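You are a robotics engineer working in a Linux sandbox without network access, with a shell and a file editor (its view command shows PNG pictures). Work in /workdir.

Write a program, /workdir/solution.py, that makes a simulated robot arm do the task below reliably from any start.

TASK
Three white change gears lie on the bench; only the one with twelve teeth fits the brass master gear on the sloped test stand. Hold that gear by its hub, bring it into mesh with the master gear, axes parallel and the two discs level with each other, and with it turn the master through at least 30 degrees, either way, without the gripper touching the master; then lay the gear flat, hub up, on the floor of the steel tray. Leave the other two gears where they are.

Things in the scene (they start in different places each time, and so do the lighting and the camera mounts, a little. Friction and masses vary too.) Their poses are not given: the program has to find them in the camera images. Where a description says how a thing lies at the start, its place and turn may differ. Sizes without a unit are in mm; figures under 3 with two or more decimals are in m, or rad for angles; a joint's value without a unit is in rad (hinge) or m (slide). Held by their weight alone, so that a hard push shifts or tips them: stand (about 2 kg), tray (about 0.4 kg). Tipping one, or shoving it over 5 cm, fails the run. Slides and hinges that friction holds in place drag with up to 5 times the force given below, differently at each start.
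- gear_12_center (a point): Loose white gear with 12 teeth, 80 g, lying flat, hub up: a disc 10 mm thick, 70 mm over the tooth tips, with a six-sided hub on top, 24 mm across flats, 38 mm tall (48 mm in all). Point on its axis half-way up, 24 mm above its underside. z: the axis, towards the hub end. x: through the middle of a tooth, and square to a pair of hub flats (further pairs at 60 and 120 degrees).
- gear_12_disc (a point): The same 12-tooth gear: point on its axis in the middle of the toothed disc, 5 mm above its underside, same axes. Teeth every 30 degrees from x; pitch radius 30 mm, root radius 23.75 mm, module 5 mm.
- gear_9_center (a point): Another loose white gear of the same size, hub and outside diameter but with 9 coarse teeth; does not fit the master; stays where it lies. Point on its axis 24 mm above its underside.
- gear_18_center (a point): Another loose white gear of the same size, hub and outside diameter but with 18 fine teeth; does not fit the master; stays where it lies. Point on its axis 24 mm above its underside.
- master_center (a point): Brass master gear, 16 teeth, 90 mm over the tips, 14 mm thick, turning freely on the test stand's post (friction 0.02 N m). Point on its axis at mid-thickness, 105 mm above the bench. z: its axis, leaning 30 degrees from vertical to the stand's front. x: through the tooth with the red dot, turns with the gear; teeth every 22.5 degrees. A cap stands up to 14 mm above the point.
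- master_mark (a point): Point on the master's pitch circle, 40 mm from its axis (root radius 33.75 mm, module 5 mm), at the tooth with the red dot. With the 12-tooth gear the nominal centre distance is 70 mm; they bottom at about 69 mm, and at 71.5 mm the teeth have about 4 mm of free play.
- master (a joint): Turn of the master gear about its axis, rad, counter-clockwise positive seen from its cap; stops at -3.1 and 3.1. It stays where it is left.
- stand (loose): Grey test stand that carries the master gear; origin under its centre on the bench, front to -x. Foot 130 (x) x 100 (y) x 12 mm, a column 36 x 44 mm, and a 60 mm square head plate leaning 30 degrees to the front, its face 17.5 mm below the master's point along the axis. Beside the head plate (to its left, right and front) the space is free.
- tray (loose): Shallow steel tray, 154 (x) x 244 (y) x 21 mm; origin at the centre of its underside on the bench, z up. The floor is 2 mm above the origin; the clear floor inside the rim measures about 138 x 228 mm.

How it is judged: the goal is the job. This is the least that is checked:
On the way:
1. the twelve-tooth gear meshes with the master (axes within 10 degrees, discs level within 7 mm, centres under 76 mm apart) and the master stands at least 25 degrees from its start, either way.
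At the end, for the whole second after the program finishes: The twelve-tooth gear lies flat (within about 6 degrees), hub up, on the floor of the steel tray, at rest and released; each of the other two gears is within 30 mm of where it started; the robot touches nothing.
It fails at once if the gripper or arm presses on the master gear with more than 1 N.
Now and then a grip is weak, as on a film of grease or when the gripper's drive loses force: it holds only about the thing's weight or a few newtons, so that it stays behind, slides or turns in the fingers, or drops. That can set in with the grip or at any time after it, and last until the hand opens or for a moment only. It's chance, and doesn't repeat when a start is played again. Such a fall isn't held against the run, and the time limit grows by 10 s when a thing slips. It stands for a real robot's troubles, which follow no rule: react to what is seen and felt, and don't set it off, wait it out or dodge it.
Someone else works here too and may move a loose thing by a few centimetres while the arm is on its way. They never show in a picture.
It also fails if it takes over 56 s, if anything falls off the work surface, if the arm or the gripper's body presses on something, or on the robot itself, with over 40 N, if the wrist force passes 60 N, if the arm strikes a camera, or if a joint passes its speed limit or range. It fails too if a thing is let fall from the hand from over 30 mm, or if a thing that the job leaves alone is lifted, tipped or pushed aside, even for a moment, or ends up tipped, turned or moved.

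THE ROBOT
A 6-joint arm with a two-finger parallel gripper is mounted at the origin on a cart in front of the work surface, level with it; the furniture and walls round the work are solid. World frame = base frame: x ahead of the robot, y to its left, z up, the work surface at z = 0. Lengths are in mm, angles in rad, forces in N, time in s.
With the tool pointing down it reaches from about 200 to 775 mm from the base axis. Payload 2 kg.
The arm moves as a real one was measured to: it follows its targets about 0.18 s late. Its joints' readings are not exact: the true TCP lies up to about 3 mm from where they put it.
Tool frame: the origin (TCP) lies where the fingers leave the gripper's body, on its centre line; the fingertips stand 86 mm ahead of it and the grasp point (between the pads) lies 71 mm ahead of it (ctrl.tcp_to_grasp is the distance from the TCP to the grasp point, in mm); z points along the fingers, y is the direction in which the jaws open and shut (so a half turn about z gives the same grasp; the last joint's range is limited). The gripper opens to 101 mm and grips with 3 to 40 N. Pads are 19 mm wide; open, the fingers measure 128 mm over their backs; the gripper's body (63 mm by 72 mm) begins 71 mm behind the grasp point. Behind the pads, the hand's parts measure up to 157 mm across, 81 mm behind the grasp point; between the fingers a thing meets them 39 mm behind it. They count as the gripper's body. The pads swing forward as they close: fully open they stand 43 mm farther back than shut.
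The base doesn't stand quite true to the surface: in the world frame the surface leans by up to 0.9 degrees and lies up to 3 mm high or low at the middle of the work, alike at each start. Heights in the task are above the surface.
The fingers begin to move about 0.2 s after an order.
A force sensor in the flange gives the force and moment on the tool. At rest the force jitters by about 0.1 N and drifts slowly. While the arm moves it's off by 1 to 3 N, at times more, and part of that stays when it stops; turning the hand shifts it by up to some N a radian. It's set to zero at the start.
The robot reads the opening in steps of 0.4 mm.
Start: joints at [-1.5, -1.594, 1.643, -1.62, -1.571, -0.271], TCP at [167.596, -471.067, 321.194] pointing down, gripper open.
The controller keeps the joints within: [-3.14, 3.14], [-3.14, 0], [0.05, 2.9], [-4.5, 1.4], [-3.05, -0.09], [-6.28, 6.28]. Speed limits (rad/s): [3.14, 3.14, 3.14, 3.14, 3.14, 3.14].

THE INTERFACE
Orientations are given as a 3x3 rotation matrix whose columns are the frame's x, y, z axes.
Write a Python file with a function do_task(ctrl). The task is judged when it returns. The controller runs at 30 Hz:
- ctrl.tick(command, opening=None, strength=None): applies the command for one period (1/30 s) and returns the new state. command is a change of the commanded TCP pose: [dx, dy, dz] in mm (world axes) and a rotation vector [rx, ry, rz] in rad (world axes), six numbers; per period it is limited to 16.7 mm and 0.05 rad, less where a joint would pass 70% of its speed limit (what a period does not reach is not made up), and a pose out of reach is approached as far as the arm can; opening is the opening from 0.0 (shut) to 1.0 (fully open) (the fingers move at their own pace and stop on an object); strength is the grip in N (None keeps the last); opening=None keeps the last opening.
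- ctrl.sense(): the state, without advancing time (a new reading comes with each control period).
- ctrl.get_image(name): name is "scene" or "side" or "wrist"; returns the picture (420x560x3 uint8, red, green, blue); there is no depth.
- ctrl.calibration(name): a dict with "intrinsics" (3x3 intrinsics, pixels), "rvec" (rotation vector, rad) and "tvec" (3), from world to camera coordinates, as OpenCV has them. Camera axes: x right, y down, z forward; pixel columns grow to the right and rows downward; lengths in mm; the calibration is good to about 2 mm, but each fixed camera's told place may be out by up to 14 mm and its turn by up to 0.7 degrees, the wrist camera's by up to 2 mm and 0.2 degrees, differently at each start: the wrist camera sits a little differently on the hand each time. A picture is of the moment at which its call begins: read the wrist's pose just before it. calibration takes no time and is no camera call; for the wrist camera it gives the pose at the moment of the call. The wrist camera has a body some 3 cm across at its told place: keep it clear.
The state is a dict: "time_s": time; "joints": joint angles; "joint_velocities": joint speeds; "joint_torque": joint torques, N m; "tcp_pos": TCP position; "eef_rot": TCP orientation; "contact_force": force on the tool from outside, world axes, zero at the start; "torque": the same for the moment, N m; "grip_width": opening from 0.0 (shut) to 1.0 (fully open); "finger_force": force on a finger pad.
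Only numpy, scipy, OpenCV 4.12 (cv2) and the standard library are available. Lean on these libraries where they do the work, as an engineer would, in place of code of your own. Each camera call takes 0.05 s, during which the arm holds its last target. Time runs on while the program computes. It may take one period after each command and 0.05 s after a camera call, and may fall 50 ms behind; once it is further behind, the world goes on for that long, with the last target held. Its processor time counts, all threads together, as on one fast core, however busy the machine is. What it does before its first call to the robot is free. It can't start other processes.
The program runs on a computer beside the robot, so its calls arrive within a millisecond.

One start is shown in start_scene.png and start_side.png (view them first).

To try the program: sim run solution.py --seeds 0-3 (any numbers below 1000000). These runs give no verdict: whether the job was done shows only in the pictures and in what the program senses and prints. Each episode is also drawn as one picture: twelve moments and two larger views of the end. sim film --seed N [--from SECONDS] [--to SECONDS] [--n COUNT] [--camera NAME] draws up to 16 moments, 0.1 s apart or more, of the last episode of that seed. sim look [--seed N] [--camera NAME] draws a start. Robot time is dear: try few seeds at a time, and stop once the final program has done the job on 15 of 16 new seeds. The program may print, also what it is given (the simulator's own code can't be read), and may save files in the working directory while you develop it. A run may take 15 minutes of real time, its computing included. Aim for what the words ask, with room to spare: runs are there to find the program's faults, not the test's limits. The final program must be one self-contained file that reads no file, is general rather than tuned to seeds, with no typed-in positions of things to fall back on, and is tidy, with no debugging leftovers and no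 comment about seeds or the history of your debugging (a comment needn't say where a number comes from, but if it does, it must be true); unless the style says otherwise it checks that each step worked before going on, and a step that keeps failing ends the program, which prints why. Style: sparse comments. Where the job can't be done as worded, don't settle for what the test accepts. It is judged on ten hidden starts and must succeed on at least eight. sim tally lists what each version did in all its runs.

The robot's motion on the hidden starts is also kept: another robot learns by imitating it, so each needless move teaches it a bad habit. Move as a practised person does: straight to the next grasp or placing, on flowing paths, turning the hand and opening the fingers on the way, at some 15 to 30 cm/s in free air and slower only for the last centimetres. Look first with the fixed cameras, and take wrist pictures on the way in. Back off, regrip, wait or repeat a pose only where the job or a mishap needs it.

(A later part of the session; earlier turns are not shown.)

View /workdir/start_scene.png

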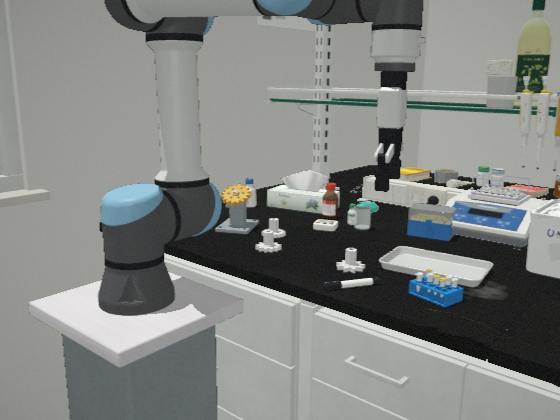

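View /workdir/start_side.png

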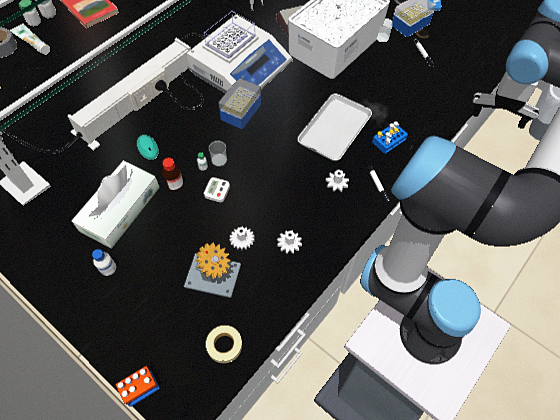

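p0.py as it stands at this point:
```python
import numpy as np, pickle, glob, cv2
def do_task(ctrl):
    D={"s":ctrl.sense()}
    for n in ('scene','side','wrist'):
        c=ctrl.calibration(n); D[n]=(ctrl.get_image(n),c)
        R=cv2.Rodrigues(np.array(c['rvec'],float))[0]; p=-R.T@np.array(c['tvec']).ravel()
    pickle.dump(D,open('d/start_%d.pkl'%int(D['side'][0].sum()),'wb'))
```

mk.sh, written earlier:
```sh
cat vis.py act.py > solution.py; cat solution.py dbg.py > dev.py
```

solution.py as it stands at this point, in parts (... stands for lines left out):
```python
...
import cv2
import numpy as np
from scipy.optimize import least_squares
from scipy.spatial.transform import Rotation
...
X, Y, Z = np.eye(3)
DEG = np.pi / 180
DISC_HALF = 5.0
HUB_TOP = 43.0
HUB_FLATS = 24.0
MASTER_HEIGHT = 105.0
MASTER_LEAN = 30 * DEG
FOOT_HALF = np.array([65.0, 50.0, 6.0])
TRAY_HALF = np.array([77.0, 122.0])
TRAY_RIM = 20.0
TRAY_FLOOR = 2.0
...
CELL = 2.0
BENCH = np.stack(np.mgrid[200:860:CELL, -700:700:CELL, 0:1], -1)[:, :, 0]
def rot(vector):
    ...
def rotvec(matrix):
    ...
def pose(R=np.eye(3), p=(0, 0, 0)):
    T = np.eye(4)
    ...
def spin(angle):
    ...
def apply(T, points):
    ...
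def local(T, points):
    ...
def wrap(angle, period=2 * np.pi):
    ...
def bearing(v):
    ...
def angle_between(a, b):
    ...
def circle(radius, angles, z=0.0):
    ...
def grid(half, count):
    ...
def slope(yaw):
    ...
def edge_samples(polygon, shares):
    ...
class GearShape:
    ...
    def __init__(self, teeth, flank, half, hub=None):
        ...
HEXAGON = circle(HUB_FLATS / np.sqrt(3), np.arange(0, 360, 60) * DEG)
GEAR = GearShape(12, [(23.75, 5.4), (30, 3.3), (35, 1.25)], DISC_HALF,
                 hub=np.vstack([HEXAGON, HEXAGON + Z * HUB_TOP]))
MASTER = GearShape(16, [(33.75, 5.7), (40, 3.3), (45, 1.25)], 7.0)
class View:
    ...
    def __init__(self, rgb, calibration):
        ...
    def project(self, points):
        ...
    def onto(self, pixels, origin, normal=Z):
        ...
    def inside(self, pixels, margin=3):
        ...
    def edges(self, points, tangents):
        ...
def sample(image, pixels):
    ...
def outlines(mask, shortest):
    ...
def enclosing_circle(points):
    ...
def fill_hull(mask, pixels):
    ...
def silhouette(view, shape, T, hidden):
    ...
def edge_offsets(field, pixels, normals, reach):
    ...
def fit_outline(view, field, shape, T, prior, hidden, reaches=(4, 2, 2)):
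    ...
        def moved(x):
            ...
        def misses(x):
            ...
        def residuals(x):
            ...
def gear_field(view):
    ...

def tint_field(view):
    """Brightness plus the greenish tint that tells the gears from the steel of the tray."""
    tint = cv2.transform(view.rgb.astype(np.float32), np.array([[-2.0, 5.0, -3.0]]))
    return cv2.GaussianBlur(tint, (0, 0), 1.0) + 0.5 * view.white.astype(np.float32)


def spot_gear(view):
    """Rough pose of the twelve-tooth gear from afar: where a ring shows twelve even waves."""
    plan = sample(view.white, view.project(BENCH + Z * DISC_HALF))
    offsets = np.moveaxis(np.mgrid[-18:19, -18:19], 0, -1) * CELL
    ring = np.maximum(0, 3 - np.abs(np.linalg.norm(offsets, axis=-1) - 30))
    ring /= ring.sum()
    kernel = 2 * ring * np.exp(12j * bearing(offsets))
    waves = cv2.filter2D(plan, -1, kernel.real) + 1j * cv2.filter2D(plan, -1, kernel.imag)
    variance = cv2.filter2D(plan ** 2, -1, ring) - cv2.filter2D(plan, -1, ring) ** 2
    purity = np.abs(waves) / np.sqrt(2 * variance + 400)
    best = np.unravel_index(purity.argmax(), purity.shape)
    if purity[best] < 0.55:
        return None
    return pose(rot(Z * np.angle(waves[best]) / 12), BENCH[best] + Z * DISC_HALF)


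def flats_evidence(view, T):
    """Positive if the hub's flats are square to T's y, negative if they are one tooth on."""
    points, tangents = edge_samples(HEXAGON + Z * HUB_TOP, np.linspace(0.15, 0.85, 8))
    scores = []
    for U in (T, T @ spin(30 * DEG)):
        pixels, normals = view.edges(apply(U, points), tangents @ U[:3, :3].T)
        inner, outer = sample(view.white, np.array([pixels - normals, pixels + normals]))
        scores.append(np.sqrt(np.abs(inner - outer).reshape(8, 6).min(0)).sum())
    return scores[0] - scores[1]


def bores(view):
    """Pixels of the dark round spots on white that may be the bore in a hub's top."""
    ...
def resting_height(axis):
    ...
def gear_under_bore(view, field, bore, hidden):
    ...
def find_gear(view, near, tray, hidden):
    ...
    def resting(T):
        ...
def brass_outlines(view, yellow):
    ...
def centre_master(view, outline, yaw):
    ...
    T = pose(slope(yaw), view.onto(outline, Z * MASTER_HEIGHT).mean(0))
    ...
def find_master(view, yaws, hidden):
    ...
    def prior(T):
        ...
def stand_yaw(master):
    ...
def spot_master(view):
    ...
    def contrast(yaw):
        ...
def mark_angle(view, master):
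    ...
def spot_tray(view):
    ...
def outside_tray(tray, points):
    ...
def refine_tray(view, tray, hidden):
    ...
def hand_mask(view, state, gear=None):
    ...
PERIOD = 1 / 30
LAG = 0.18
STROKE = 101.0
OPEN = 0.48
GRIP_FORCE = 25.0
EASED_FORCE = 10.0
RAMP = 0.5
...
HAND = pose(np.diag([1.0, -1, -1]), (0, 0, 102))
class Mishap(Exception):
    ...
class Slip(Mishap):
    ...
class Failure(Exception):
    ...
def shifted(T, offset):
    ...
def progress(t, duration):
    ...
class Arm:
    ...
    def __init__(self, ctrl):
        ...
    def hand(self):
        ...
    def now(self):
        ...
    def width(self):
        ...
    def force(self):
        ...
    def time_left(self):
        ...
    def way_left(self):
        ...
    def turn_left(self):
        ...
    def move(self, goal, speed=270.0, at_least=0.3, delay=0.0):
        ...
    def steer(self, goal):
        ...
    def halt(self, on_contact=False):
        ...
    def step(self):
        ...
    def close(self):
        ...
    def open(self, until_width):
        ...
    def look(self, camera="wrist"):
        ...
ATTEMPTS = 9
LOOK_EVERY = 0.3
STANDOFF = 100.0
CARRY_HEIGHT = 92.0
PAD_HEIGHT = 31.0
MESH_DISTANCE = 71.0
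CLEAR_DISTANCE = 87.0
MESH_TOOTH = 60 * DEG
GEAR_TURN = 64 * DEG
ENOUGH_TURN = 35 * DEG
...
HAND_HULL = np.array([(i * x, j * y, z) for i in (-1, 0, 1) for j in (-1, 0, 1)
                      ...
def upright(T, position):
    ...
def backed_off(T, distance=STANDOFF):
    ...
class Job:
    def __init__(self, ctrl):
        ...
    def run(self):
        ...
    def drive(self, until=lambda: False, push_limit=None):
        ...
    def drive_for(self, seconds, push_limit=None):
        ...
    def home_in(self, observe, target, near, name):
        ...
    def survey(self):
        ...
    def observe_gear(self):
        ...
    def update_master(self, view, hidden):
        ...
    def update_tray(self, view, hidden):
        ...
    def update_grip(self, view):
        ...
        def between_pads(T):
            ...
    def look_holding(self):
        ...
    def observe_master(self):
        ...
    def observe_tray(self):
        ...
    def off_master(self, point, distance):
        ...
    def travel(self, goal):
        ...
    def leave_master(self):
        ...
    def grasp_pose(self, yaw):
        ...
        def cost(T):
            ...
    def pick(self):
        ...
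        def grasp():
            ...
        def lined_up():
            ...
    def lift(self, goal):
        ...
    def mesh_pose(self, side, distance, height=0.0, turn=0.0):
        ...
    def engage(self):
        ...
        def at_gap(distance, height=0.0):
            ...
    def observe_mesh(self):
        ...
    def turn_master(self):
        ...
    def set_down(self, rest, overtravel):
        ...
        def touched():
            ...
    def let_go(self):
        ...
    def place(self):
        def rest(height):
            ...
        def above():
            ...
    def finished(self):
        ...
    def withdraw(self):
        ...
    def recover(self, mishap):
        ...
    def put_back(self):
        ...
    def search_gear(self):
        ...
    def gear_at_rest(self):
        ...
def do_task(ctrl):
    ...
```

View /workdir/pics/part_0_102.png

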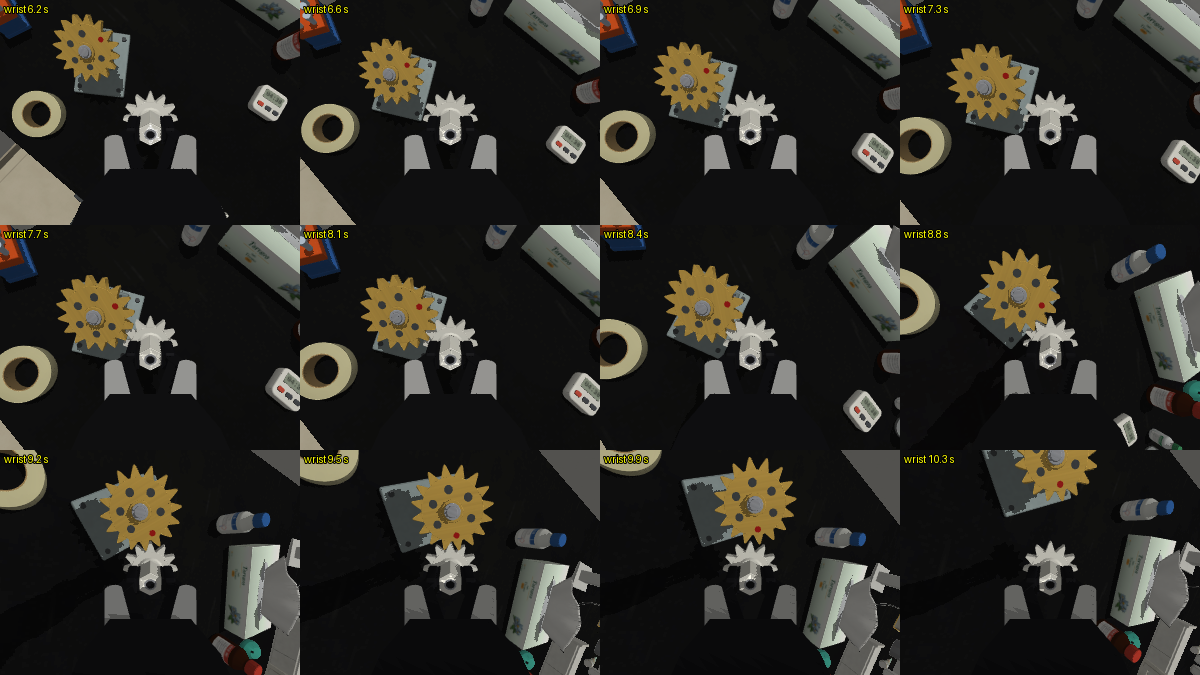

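```bash
cd /workdir; ls pics | grep -E '_11[0-5]\.png' || sim run solution.py --seeds 110-115; python3 - <<'E'
import cv2,glob,numpy as np
I=[]
for s in range(100,116):
    im=cv2.imread(sorted(glob.glob('pics/film_*_%d.png'%s))[-1])[675:]
    im=np.hstack([im[:300,130:470],im[60:360,720:1020]])
    I.append(cv2.putText(cv2.resize(im,None,fx=.78,fy=.78),str(s),(4,18),0,.6,(0,255,0)))
cv2.imwrite('m.png',np.vstack([np.hstack(I[i:i+4]) for i in range(0,16,4)]))
E
sim tally
```

View /workdir/m.png

```text
seed 110: ran (1.43 s, 0.08 s of it while the program computed)
  peaks (forces smoothed over 0.04 s; joint_speed as a share of its limit): {'wrist_N': 0.02, 'joint_speed': 0.0}
  printed:
    Stopped: the side camera does not show the gear
seed 111: ran (15.04 s, 0.09 s of it while the program computed)
  peaks (forces smoothed over 0.04 s; joint_speed as a share of its limit): {'wrist_N': 17.48, 'joint_speed': 0.32}
  printed:
    8.9 s: the master has turned by 44 degrees
    13.7 s: the gear lies in the tray
seed 112: ran (16.56 s, 0.07 s of it while the program computed)
  peaks (forces smoothed over 0.04 s; joint_speed as a share of its limit): {'wrist_N': 13.49, 'joint_speed': 0.3}
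  printed:
    9.9 s: the master has turned by 45 degrees
    15.2 s: the gear lies in the tray
seed 113: ran (15.62 s, 0.08 s of it while the program computed)
  peaks (forces smoothed over 0.04 s; joint_speed as a share of its limit): {'wrist_N': 17.83, 'joint_speed': 0.44}
  printed:
    9.8 s: the master has turned by 43 degrees
    14.3 s: the gear lies in the tray
seed 114: ran (15.62 s, 0.07 s of it while the program computed)
  peaks (forces smoothed over 0.04 s; joint_speed as a share of its limit): {'wrist_N': 13.32, 'joint_speed': 0.31}
  printed:
    9.1 s: the master has turned by 44 degrees
    14.3 s: the gear lies in the tray
seed 115: ran (15.27 s, 0.1 s of it while the program computed)
  peaks (forces smoothed over 0.04 s; joint_speed as a share of its limit): {'wrist_N': 10.14, 'joint_speed': 0.3}
  printed:
    9.1 s: the master has turned by 43 degrees
    13.9 s: the gear lies in the tray
seed 111 drawn, picture: /workdir/pics/film_53_111.png
seed 112 drawn, picture: /workdir/pics/film_53_112.png
seed 113 drawn, picture: /workdir/pics/film_53_113.png
seed 114 drawn, picture: /workdir/pics/film_53_114.png
seed 115 drawn, picture: /workdir/pics/film_53_115.png
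6 run
versions 1-2: 10 runs
version 3, p1.py: 1 runs, on seeds 0; peak wrist force 2 N, highest fall 0 mm, largest shift of a thing to be left alone 0 mm
version 4, dev.py: 1 runs, on seeds 0; peak wrist force 8 N, highest fall 0 mm, largest shift of a thing to be left alone 0 mm
version 5, dev.py: 1 runs, on seeds 0; peak wrist force 6 N, highest fall 0 mm, largest shift of a thing to be left alone 0 mm
version 6, dev.py: 2 runs, on seeds 0; peak wrist force 13 N, highest fall 0 mm, largest shift of a thing to be left alone 0 mm
version 7, dev.py: 4 runs, on seeds 1-4; peak wrist force 19 N, highest fall 65 mm, largest shift of a thing to be left alone 0 mm
version 8, dev.py: 6 runs, on seeds 5-10; peak wrist force 1 N, highest fall 0 mm, largest shift of a thing to be left alone 0 mm
version 9, dev.py: 8 runs, on seeds 5-12; peak wrist force 53 N, highest fall 7 mm, largest shift of a thing to be left alone 0 mm
version 10, dr10.py: 1 runs, on seeds 10; peak wrist force 10 N, highest fall 53 mm, largest shift of a thing to be left alone 0 mm
version 11, dr12.py: 1 runs, on seeds 12; peak wrist force 6 N, highest fall 42 mm, largest shift of a thing to be left alone 0 mm
version 12, dr11.py: 1 runs, on seeds 11; peak wrist force 14 N, highest fall 69 mm, largest shift of a thing to be left alone 0 mm
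version 13, dev.py: 1 runs, on seeds 9; peak wrist force 20 N, highest fall 0 mm, largest shift of a thing to be left alone 0 mm
version 14, solution.py as it stands: 16 runs, on seeds 100-115; peak wrist force 18 N, highest fall 0 mm, largest shift of a thing to be left alone 0 mm
Traceback (most recent call last):
  File "<stdin>", line 4, in <module>
IndexError: list index out of range
```

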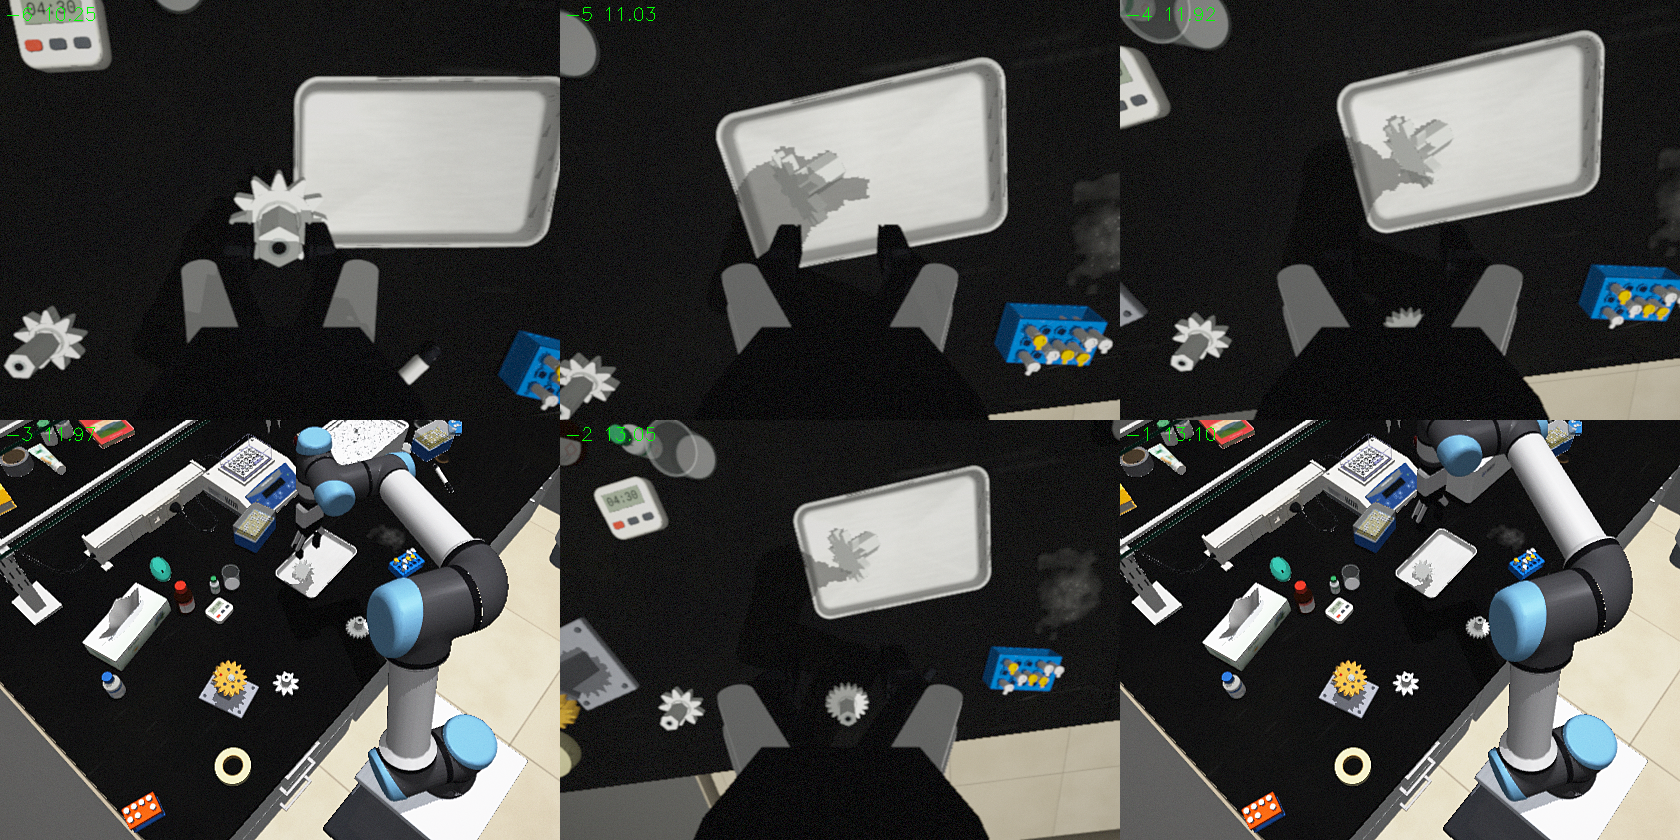

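```bash
cd /workdir; cp solution.py v14.py; sim run p0.py --seeds 110 | tail -1; python3 - <<'E'
import cv2,glob,os,pickle,numpy as np
I=[]
for s in range(100,116):
    if s==110: I.append(I[0]*0);continue
    im=cv2.imread(sorted(glob.glob('pics/film_*_%d.png'%s))[-1])[675:]
    im=np.hstack([im[:300,130:470],im[60:360,720:1020]])
    I.append(cv2.putText(cv2.resize(im,None,fx=.78,fy=.78),str(s),(4,18),0,.6,(0,255,0)))
cv2.imwrite('m.png',np.vstack([np.hstack(I[i:i+4]) for i in range(0,16,4)]))
import tmpsol,old
f=max(glob.glob('d/start*'),key=os.path.getmtime);v=tmpsol.View(*pickle.load(open(f,'rb'))['side']);print(f,tmpsol.spot_gear(v),old.spot_gears(v))
cv2.imwrite('m1.png',cv2.resize(v.rgb[80:340,130:460,::-1],None,fx=4,fy=4,interpolation=cv2.INTER_CUBIC))
E
```

View /workdir/m.png

View /workdir/m1.png

```text
1 run
0.54 d/start_67231651.pkl None []
```

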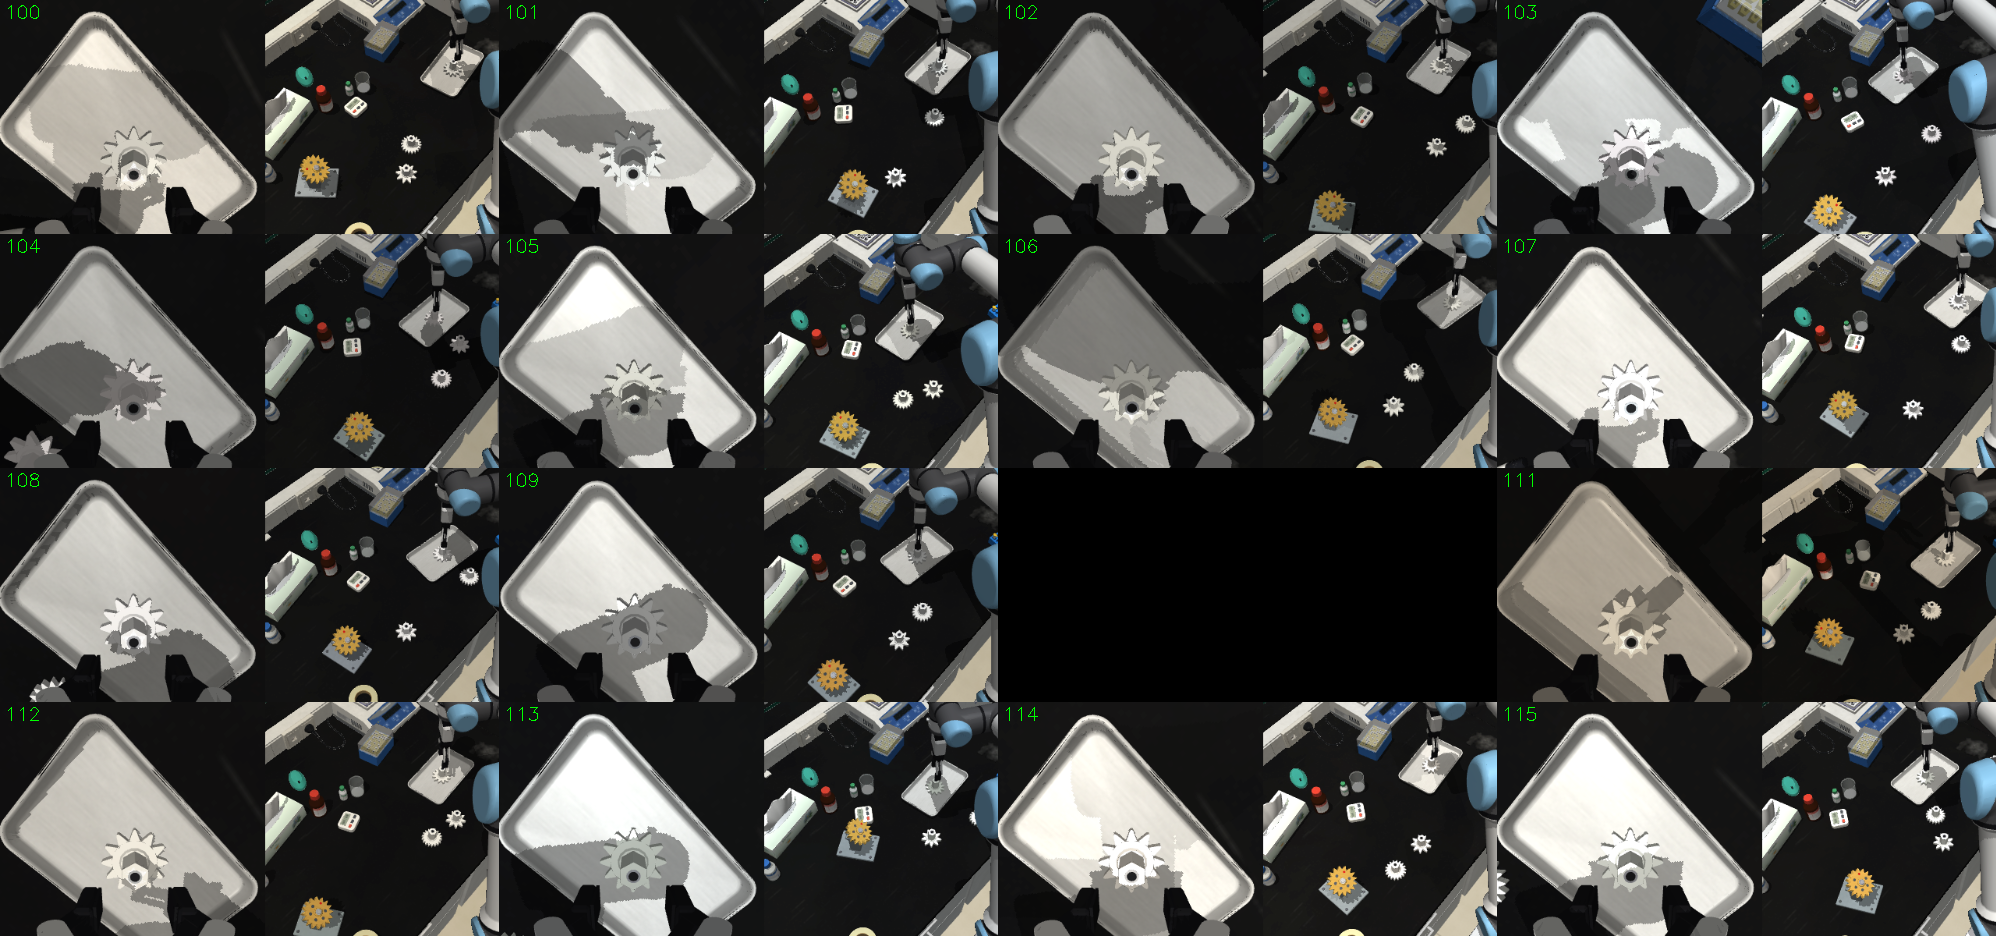

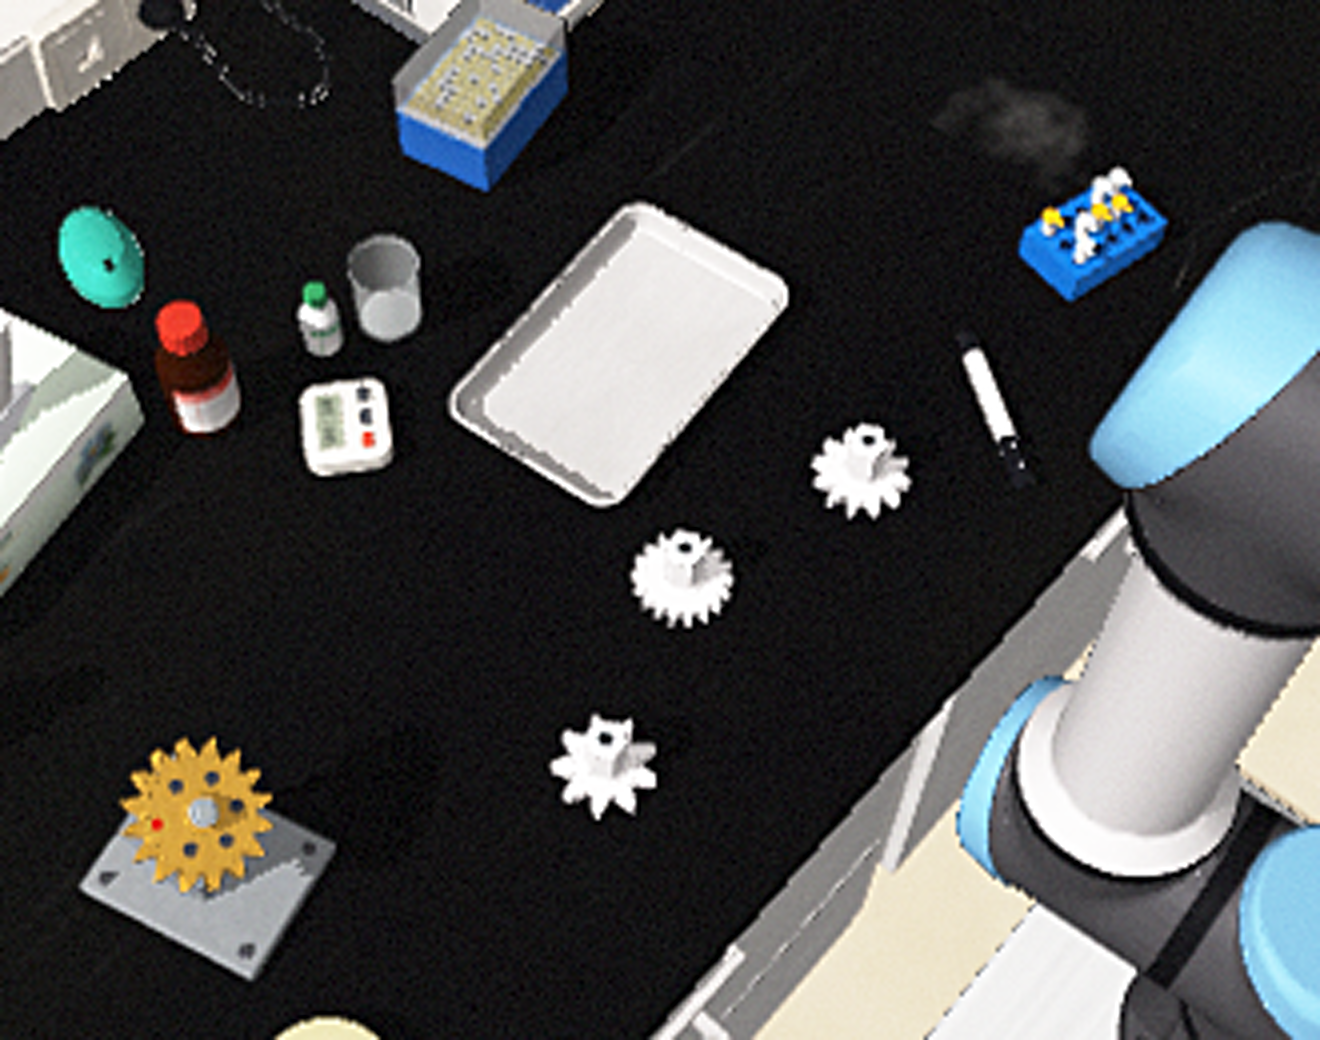

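```bash
cd /workdir; python3 - <<'E'
import pickle,glob,numpy as np
src=open('solution.py').read().replace("axis=-1) - 30))","axis=-1) - RAD))").replace("    if purity[best] < 0.55:\n        return None\n","    far=np.linalg.norm(BENCH-BENCH[best],axis=-1)>20\n    return '%s %.2f/%.2f'%(BENCH[best][:2],purity[best],purity[far].max())\n")
G={};exec(src,G)
V=[pickle.load(open(f,'rb'))['side'] for f in sorted(glob.glob('d/start*'))]+[pickle.load(open('d/r%s.pkl'%f,'rb'))[0][i][1:3] for f,i in (('58144',0),('36008',0),('85747',0),('85747',22),('19586',25))]
for v in V:
    o=[]
    for r in (30,32,33,34): G['RAD']=r;o.append(G['spot_gear'](G['View'](*v)))
    print(' | '.join(o))
E
```

```text
[432.   4.] 0.81/0.51 | [432.   6.] 0.80/0.42 | [432.   6.] 0.73/0.45 | [432.   6.] 0.73/0.47
[520.  14.] 0.86/0.48 | [520.  14.] 0.79/0.53 | [520.  14.] 0.70/0.58 | [520.  14.] 0.65/0.50
[486. -46.] 0.78/0.44 | [486. -46.] 0.70/0.50 | [486. -48.] 0.66/0.42 | [ 858. -700.] 0.59/0.56
[412. 134.] 0.92/0.41 | [412. 134.] 0.90/0.39 | [412. 134.] 0.83/0.40 | [412. 134.] 0.81/0.41
[ 542. -110.] 0.77/0.53 | [ 542. -110.] 0.73/0.47 | [ 542. -110.] 0.62/0.45 | [ 542. -110.] 0.60/0.47
[480.  62.] 0.80/0.50 | [480.  62.] 0.77/0.50 | [480.  62.] 0.71/0.57 | [480.  64.] 0.67/0.57
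[412. 140.] 0.86/0.43 | [412. 140.] 0.86/0.45 | [412. 140.] 0.80/0.46 | [412. 140.] 0.77/0.42
[444.  78.] 0.79/0.52 | [444.  78.] 0.83/0.48 | [444.  78.] 0.83/0.49 | [444.  78.] 0.77/0.47
[448.  70.] 0.77/0.41 | [448.  70.] 0.79/0.39 | [448.  70.] 0.82/0.41 | [448.  70.] 0.72/0.45
[470.   6.] 0.74/0.52 | [470.   6.] 0.76/0.52 | [470.   6.] 0.70/0.52 | [470.   6.] 0.70/0.56
[200. 270.] 0.54/0.51 | [ 438. -200.] 0.58/0.48 | [ 438. -200.] 0.55/0.46 | [ 438. -200.] 0.60/0.47
[478.  48.] 0.80/0.44 | [478.  48.] 0.74/0.42 | [478.  48.] 0.70/0.54 | [478.  48.] 0.62/0.49
[408. 204.] 0.84/0.43 | [408. 204.] 0.88/0.41 | [408. 204.] 0.90/0.45 | [408. 204.] 0.81/0.51
[464. -66.] 0.77/0.50 | [464. -66.] 0.76/0.40 | [464. -66.] 0.70/0.41 | [464. -66.] 0.67/0.42
[ 646. -286.] 0.43/0.43 | [ 630. -280.] 0.41/0.41 | [ 636. -284.] 0.45/0.45 | [ 628. -282.] 0.47/0.45
[ 520. -222.] 0.46/0.43 | [ 532. -232.] 0.43/0.42 | [ 524. -230.] 0.47/0.45 | [ 530. -234.] 0.45/0.44
```

```bash
cd /workdir; python3 - <<'E'
s=open('vis.py').read()
a=s.index("def spot_gear(");b=s.index("def flats_evidence")
s=s[:a]+'''def spot_gear(view):
    """Rough pose of the twelve-tooth gear from afar: a bright disc with twelve waves round it."""
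    plan = sample(view.white, view.project(BENCH + Z * DISC_HALF))
    offsets = np.moveaxis(np.mgrid[-25:26, -25:26], 0, -1) * CELL

    def ring_mean(radius):
        ring = np.maximum(0, 4 - np.abs(np.linalg.norm(offsets, axis=-1) - radius))
        return cv2.filter2D(plan, -1, ring / ring.sum())

    disc, ground = ring_mean(20), ring_mean(45)
    centres = BENCH[(disc > 70) & (ground < 0.45 * disc)] + Z * DISC_HALF
    if not len(centres):
        return None
    angles = np.arange(0, 360, 4) * DEG
    rings = sample(view.white, view.project(centres[:, None] + circle(32, angles)))
    spectrum = np.fft.ifft(rings)
    lead = np.abs(spectrum[:, 12]) - np.abs(spectrum[:, [8, 9, 10, 14, 16, 17, 18]]).max(1)
    best = lead.argmax()
    if lead[best] < 10:
        return None
    return pose(rot(Z * np.angle(spectrum[best, 12]) / 12), centres[best])


'''+s[b:]
open('vis.py','w').write(s)
E
sh mk.sh; python3 - <<'E'
import pickle,glob,numpy as np,time
src=open('solution.py').read().replace("    if lead[best] < 10:\n        return None\n","    far=np.linalg.norm(centres-centres[best],axis=-1)>20\n    return '%s %.1f/%.1f n%d'%(centres[best][:2],lead[best],lead[far].max(),len(centres))\n")
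G={};exec(src,G)
V=[pickle.load(open(f,'rb'))['side'] for f in sorted(glob.glob('d/start*'))]+[pickle.load(open('d/r%s.pkl'%f,'rb'))[0][i][1:3] for f,i in (('58144',0),('36008',0),('85747',0),('85747',22),('19586',25))]
for v in V:
    t=time.time();print(G['spot_gear'](G['View'](*v)),'%.3f'%(time.time()-t),'| dim',G['spot_gear'](G['View']((v[0]*.6).astype(np.uint8),v[1])))
E
```

```text
[432.   4.] 39.0/6.3 n3124 0.054 | dim [432.   4.] 23.5/3.8 n1528
[520.  14.] 36.7/5.3 n2334 0.038 | dim [520.  14.] 22.0/3.2 n1400
[486. -46.] 29.5/9.3 n2567 0.043 | dim [486. -46.] 17.7/5.6 n1416
[412. 134.] 48.6/4.3 n2338 0.041 | dim [412. 134.] 29.2/2.6 n1199
[ 542. -110.] 26.1/5.5 n3044 0.043 | dim [ 542. -110.] 15.7/3.3 n1555
[480.  62.] 40.0/6.8 n2264 0.040 | dim [480.  62.] 24.0/4.1 n1231
[412. 140.] 49.3/5.9 n2604 0.040 | dim [412. 140.] 29.6/3.5 n1637
[444.  78.] 43.9/6.5 n2963 0.041 | dim [444.  78.] 26.3/3.9 n1623
[448.  70.] 43.3/5.5 n3117 0.048 | dim [448.  70.] 26.0/3.4 n1434
[470.   6.] 30.1/5.0 n3445 0.057 | dim [470.   6.] 18.1/3.0 n2022
[ 438. -202.] 12.4/4.7 n3901 0.044 | dim [ 438. -202.] 7.5/2.5 n2172
[478.  48.] 31.1/8.7 n1851 0.038 | dim [478.  48.] 18.7/5.2 n1044
[408. 204.] 49.0/4.7 n2287 0.037 | dim [408. 204.] 29.4/2.8 n1513
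[464. -66.] 37.2/6.2 n3111 0.042 | dim [464. -66.] 22.4/3.8 n1645
[440. 110.] 6.5/2.3 n2383 0.036 | dim [440. 110.] 3.9/1.2 n1378
[428.   2.] 5.8/3.7 n2861 0.039 | dim [428.   2.] 3.4/2.3 n1438
```

```bash
cd /workdir; python3 - <<'E'
import pickle,glob,numpy as np,time
src=open('solution.py').read().replace("    if lead[best] < 10:\n        return None\n","    far=np.linalg.norm(centres-centres[best],axis=-1)>20\n    return '%2.0f/%2.0f'%(lead[best],lead[far].max())\n")
V=[pickle.load(open(f,'rb'))['side'] for f in sorted(glob.glob('d/start*'))]+[pickle.load(open('d/r%s.pkl'%f,'rb'))[0][i][1:3] for f,i in (('58144',0),('36008',0),('85747',0),('85747',22),('19586',25))]
for r in (30,32,33.5):
 for z in (0,5):
  for comp in ('[8, 9, 10, 14, 16, 17, 18]','[7,8,9,10,17,18,19]'):
    s=src.replace("circle(32, angles)","circle(%s, angles)+%s*Z*np.cos(angles-bearing(centres-view.eye)[:,None])[...,None]"%(r,z)).replace('[8, 9, 10, 14, 16, 17, 18]',comp)
    G={};exec(s,G);print(r,z,comp[:3],*[G['spot_gear'](G['View'](*v)) for v in V])
E
```

```text
30 0 [8, 39/ 7 40/ 4 37/ 6 48/ 5 24/ 5 41/ 6 47/ 5 34/ 5 43/ 5 30/ 5  7/ 5 37/ 5 45/ 6 33/ 4  3/ 3  4/ 4
30 0 [7, 39/ 7 40/ 7 37/ 8 48/ 6 24/ 8 41/ 5 46/ 5 34/ 4 43/ 4 30/ 5  7/ 7 37/ 5 49/ 7 33/ 5  3/ 3  5/ 4
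30 5 [8, 38/ 8 35/ 5 34/ 7 48/ 6 33/ 6 38/ 7 48/ 5 45/ 9 42/10 37/ 5 19/ 5 31/ 8 46/ 5 27/ 6  6/ 3  5/ 5
30 5 [7, 42/ 8 35/ 6 34/ 7 49/ 6 33/ 6 40/ 4 48/ 5 49/ 5 47/ 6 40/ 5 19/ 5 31/ 4 46/ 4 39/ 6  5/ 3  4/ 3
32 0 [8, 39/ 6 37/ 5 29/ 9 49/ 4 26/ 5 40/ 7 49/ 6 44/ 6 43/ 5 30/ 5 12/ 5 31/ 9 49/ 5 37/ 6  6/ 2  6/ 4
32 0 [7, 39/ 6 37/ 7 29/ 9 49/ 4 26/ 6 40/ 3 52/ 4 44/ 5 43/ 5 30/ 5 12/ 5 31/ 5 54/ 5 37/ 6  6/ 2  4/ 4
32 5 [8, 36/ 9 31/ 7 28/ 9 41/ 9 33/ 8 32/ 7 48/ 9 42/ 9 40/10 41/ 7 32/ 7 28/ 9 48/ 7 25/ 8  8/ 3  9/ 3
32 5 [7, 41/10 31/ 6 28/ 9 46/ 9 35/ 7 36/ 5 49/ 5 49/ 7 44/10 41/ 7 32/ 4 28/ 7 48/ 7 36/ 5  3/ 3  3/ 3
33.5 0 [8, 34/ 7 27/ 6 20/ 8 41/ 8 22/ 8 32/ 8 43/ 7 39/ 9 36/ 9 27/ 6 18/ 7 22/10 44/ 7 34/ 6  6/ 4  7/ 5
33.5 0 [7, 33/ 7 27/ 5 20/ 8 41/ 7 22/ 8 32/ 8 43/ 7 39/ 8 36/ 9 27/ 6 18/ 4 22/10 45/ 7 34/ 5  4/ 3  7/ 2
33.5 5 [8, 28/11 22/ 9 16/14 28/12 27/ 7 22/11 37/13 32/11 30/14 31/ 9 32/ 8 18/12 38/ 8 22/10 10/ 7 13/ 7
33.5 5 [7, 28/11 22/ 9 16/14 29/12 27/ 7 22/11 37/10 32/ 9 30/14 31/ 9 32/ 6 18/ 9 40/ 8 29/10 10/ 3 10/ 7
```

```bash
cd /workdir; python3 - <<'E'
def R(a,b):
    global s
    assert s.count(a)==1,a
    s=s.replace(a,b)
s=open('vis.py').read()
R('''    rings = sample(view.white, view.project(centres[:, None] + circle(32, angles)))
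    spectrum = np.fft.ifft(rings)
''','''    rings = centres[:, None] + circle(32, angles)
    # The outline is the disc's lower edge on the near side and its upper edge on the far side.
    rings[..., 2] += DISC_HALF * np.cos(angles - bearing(centres - view.eye)[:, None])
    spectrum = np.fft.ifft(sample(view.white, view.project(rings)))
''')
R("[8, 9, 10, 14, 16, 17, 18]","[7, 8, 9, 10, 17, 18, 19]");R("lead[best] < 10","lead[best] < 13")
open('vis.py','w').write(s)
E
sh mk.sh; sim run solution.py --seeds 110 | tee o.txt; grep -q "lies in the tray" o.txt && sim run solution.py --seeds 200-205 | grep -v drawn
```

```text
seed 110: ran (14.76 s, 0.11 s of it while the program computed)
  peaks (forces smoothed over 0.04 s; joint_speed as a share of its limit): {'wrist_N': 13.31, 'joint_speed': 0.31}
  printed:
    9.0 s: the master has turned by 45 degrees
    13.4 s: the gear lies in the tray
seed 110 drawn, picture: /workdir/pics/film_55_110.png
1 run
seed 200: ran (15.76 s, 0.06 s of it while the program computed)
  peaks (forces smoothed over 0.04 s; joint_speed as a share of its limit): {'wrist_N': 20.59, 'joint_speed': 0.37}
  printed:
    9.9 s: the master has turned by 45 degrees
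    14.4 s: the gear lies in the tray
seed 201: ran (15.47 s, 0.05 s of it while the program computed)
  peaks (forces smoothed over 0.04 s; joint_speed as a share of its limit): {'wrist_N': 5.05, 'joint_speed': 0.38}
  printed:
    9.0 s: the master has turned by 45 degrees
    14.1 s: the gear lies in the tray
seed 202: ran (15.89 s, 0.06 s of it while the program computed)
  peaks (forces smoothed over 0.04 s; joint_speed as a share of its limit): {'wrist_N': 9.38, 'joint_speed': 0.33}
  printed:
    9.3 s: the master has turned by 45 degrees
    14.5 s: the gear lies in the tray
seed 203: ran (15.77 s, 0.07 s of it while the program computed)
  peaks (forces smoothed over 0.04 s; joint_speed as a share of its limit): {'wrist_N': 5.74, 'joint_speed': 0.37}; upsets: ['gear_12 was moved 23 mm at 2.5 s']
  printed:
    9.0 s: the master has turned by 46 degrees
    14.4 s: the gear lies in the tray
seed 204: ran (15.05 s, 0.07 s of it while the program computed)
  peaks (forces smoothed over 0.04 s; joint_speed as a share of its limit): {'wrist_N': 10.41, 'joint_speed': 0.35}
  printed:
    8.9 s: the master has turned by 42 degrees
    13.7 s: the gear lies in the tray
seed 205: ran (15.42 s, 0.07 s of it while the program computed)
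  peaks (forces smoothed over 0.04 s; joint_speed as a share of its limit): {'wrist_N': 11.17, 'joint_speed': 0.31}; upsets: ['gear_12 was moved 21 mm at 1.4 s']
  printed:
    9.3 s: the master has turned by 43 degrees
    14.1 s: the gear lies in the tray
6 run
```

```bash
cd /workdir; sim run solution.py --seeds 206-210 | grep -v drawn | tee o.txt; [ $(grep -c "lies in the tray" o.txt) = 5 ] && sim run solution.py --seeds 211-215 | grep -v drawn
```

```text
seed 206: ran (17.39 s, 0.07 s of it while the program computed)
  peaks (forces smoothed over 0.04 s; joint_speed as a share of its limit): {'wrist_N': 6.58, 'joint_speed': 0.3}; upsets: ['gear_12 was moved 22 mm at 1.6 s']
  printed:
    3.7 s: the grip went weak
    10.5 s: the master has turned by 45 degrees
    16.0 s: the gear lies in the tray
seed 207: ran (15.3 s, 0.07 s of it while the program computed)
  peaks (forces smoothed over 0.04 s; joint_speed as a share of its limit): {'wrist_N': 16.32, 'joint_speed': 0.3}; upsets: ['gear_12 was moved 16 mm at 1.4 s']
  printed:
    8.9 s: the master has turned by 42 degrees
    13.9 s: the gear lies in the tray
seed 208: ran (15.33 s, 0.1 s of it while the program computed)
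  peaks (forces smoothed over 0.04 s; joint_speed as a share of its limit): {'wrist_N': 12.58, 'joint_speed': 0.3}
  printed:
    9.3 s: the master has turned by 42 degrees
    14.0 s: the gear lies in the tray
seed 209: ran (15.07 s, 0.06 s of it while the program computed)
  peaks (forces smoothed over 0.04 s; joint_speed as a share of its limit): {'wrist_N': 13.79, 'joint_speed': 0.3}
  printed:
    9.0 s: the master has turned by 46 degrees
    13.7 s: the gear lies in the tray
seed 210: ran (14.78 s, 0.07 s of it while the program computed)
  peaks (forces smoothed over 0.04 s; joint_speed as a share of its limit): {'wrist_N': 14.09, 'joint_speed': 0.33}; upsets: ['gear_12 was moved 23 mm at 1.4 s']
  printed:
    9.0 s: the master has turned by 46 degrees
    13.4 s: the gear lies in the tray
5 run
seed 211: ran (16.89 s, 0.07 s of it while the program computed)
  peaks (forces smoothed over 0.04 s; joint_speed as a share of its limit): {'wrist_N': 15.94, 'joint_speed': 0.34}; upsets: ['gear_12 was moved 22 mm at 2.4 s']
  printed:
    4.6 s: the grip went weak
    10.7 s: the master has turned by 45 degrees
    15.5 s: the gear lies in the tray
seed 212: ran (19.09 s, 0.07 s of it while the program computed)
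  peaks (forces smoothed over 0.04 s; joint_speed as a share of its limit): {'wrist_N': 13.11, 'joint_speed': 0.41}
  printed:
    8.6 s: the master is out of sight
    12.9 s: the master has turned by 47 degrees
    17.7 s: the gear lies in the tray
seed 213: ran (15.07 s, 0.07 s of it while the program computed)
  peaks (forces smoothed over 0.04 s; joint_speed as a share of its limit): {'wrist_N': 15.27, 'joint_speed': 0.34}
  printed:
    9.2 s: the master has turned by 45 degrees
    13.7 s: the gear lies in the tray
seed 214: ran (14.14 s, 0.06 s of it while the program computed)
  peaks (forces smoothed over 0.04 s; joint_speed as a share of its limit): {'wrist_N': 17.32, 'joint_speed': 0.36}; upsets: ['gear_12 was moved 24 mm at 1.6 s']
  printed:
    8.7 s: the master has turned by 44 degrees
    12.8 s: the gear lies in the tray
seed 215: ran (15.72 s, 0.06 s of it while the program computed)
  peaks (forces smoothed over 0.04 s; joint_speed as a share of its limit): {'wrist_N': 18.63, 'joint_speed': 0.33}; upsets: ['gear_12 was moved 25 mm at 2.1 s']
  printed:
    9.9 s: the master has turned by 45 degrees
    14.4 s: the gear lies in the tray
5 run
```

```bash
cd /workdir; python3 - <<'E'
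import cv2,glob,numpy as np,re
I=[]
for s in range(200,216):
    im=cv2.imread(sorted(glob.glob('pics/film_*_%d.png'%s))[-1])[675:]
    im=np.hstack([im[:300,130:470],im[60:360,720:1020]])
    I.append(cv2.putText(cv2.resize(im,None,fx=.78,fy=.78),str(s),(4,18),0,.6,(0,255,0)))
cv2.imwrite('m.png',np.vstack([np.hstack(I[i:i+4]) for i in range(0,16,4)]))
s=open('solution.py').read()
print('unused',[n for n in re.findall(r'def (\w+)',s)+re.findall(r'^([A-Z_]+) =',s,re.M) if len(re.findall(r'\b%s\b'%n,s))<2])
E
cp $(sim film --seed 212 --from 7.4 --to 13 --n 16 --camera wrist | sed 's/picture: //') m1.png; sim tally | tail -1; grep -niE 'seed|pickle|debug|^import|^from' solution.py
```

View /workdir/m.png

View /workdir/m1.png

```text
unused ['do_task']
version 15, solution.py as it stands: 17 runs, on seeds 110,200-215; peak wrist force 21 N, highest fall 0 mm, largest shift of a thing to be left alone 0 mm
5:import cv2
6:import numpy as np
7:from scipy.optimize import least_squares
8:from scipy.spatial.transform import Rotation
```

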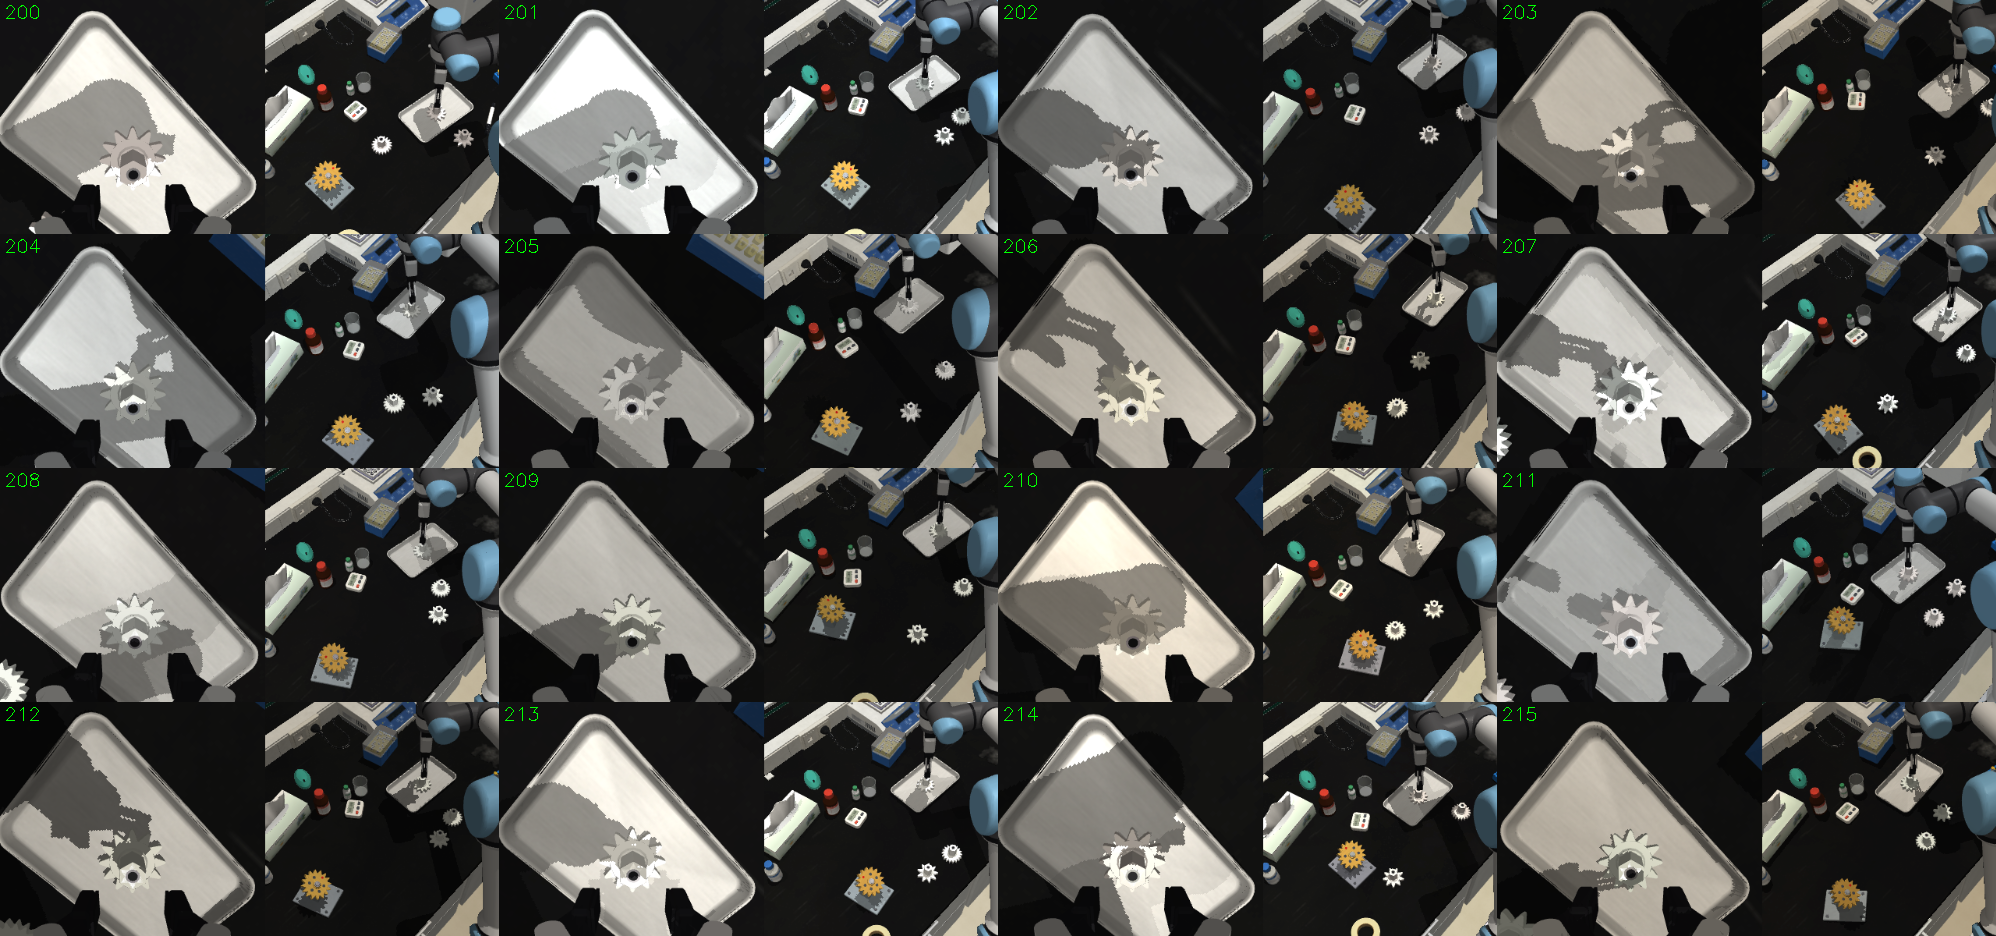

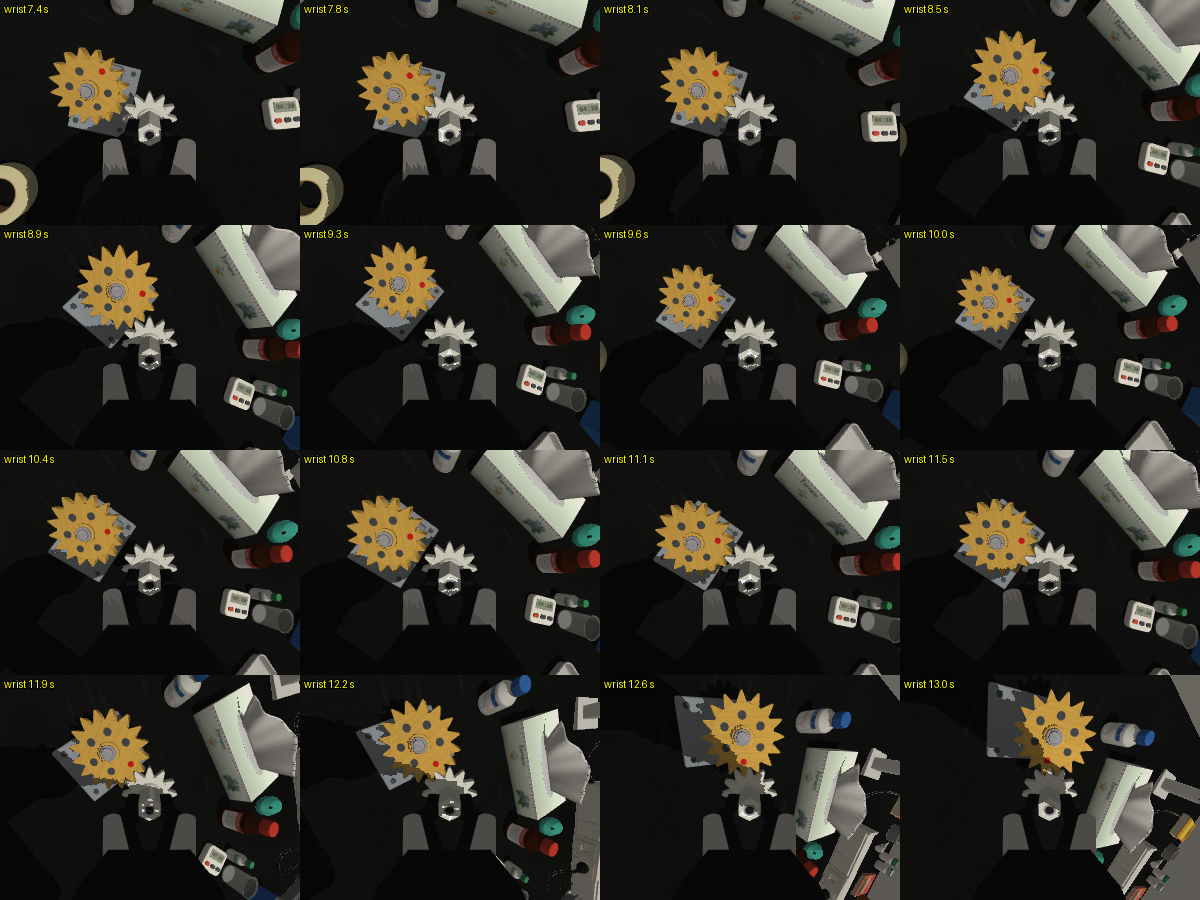

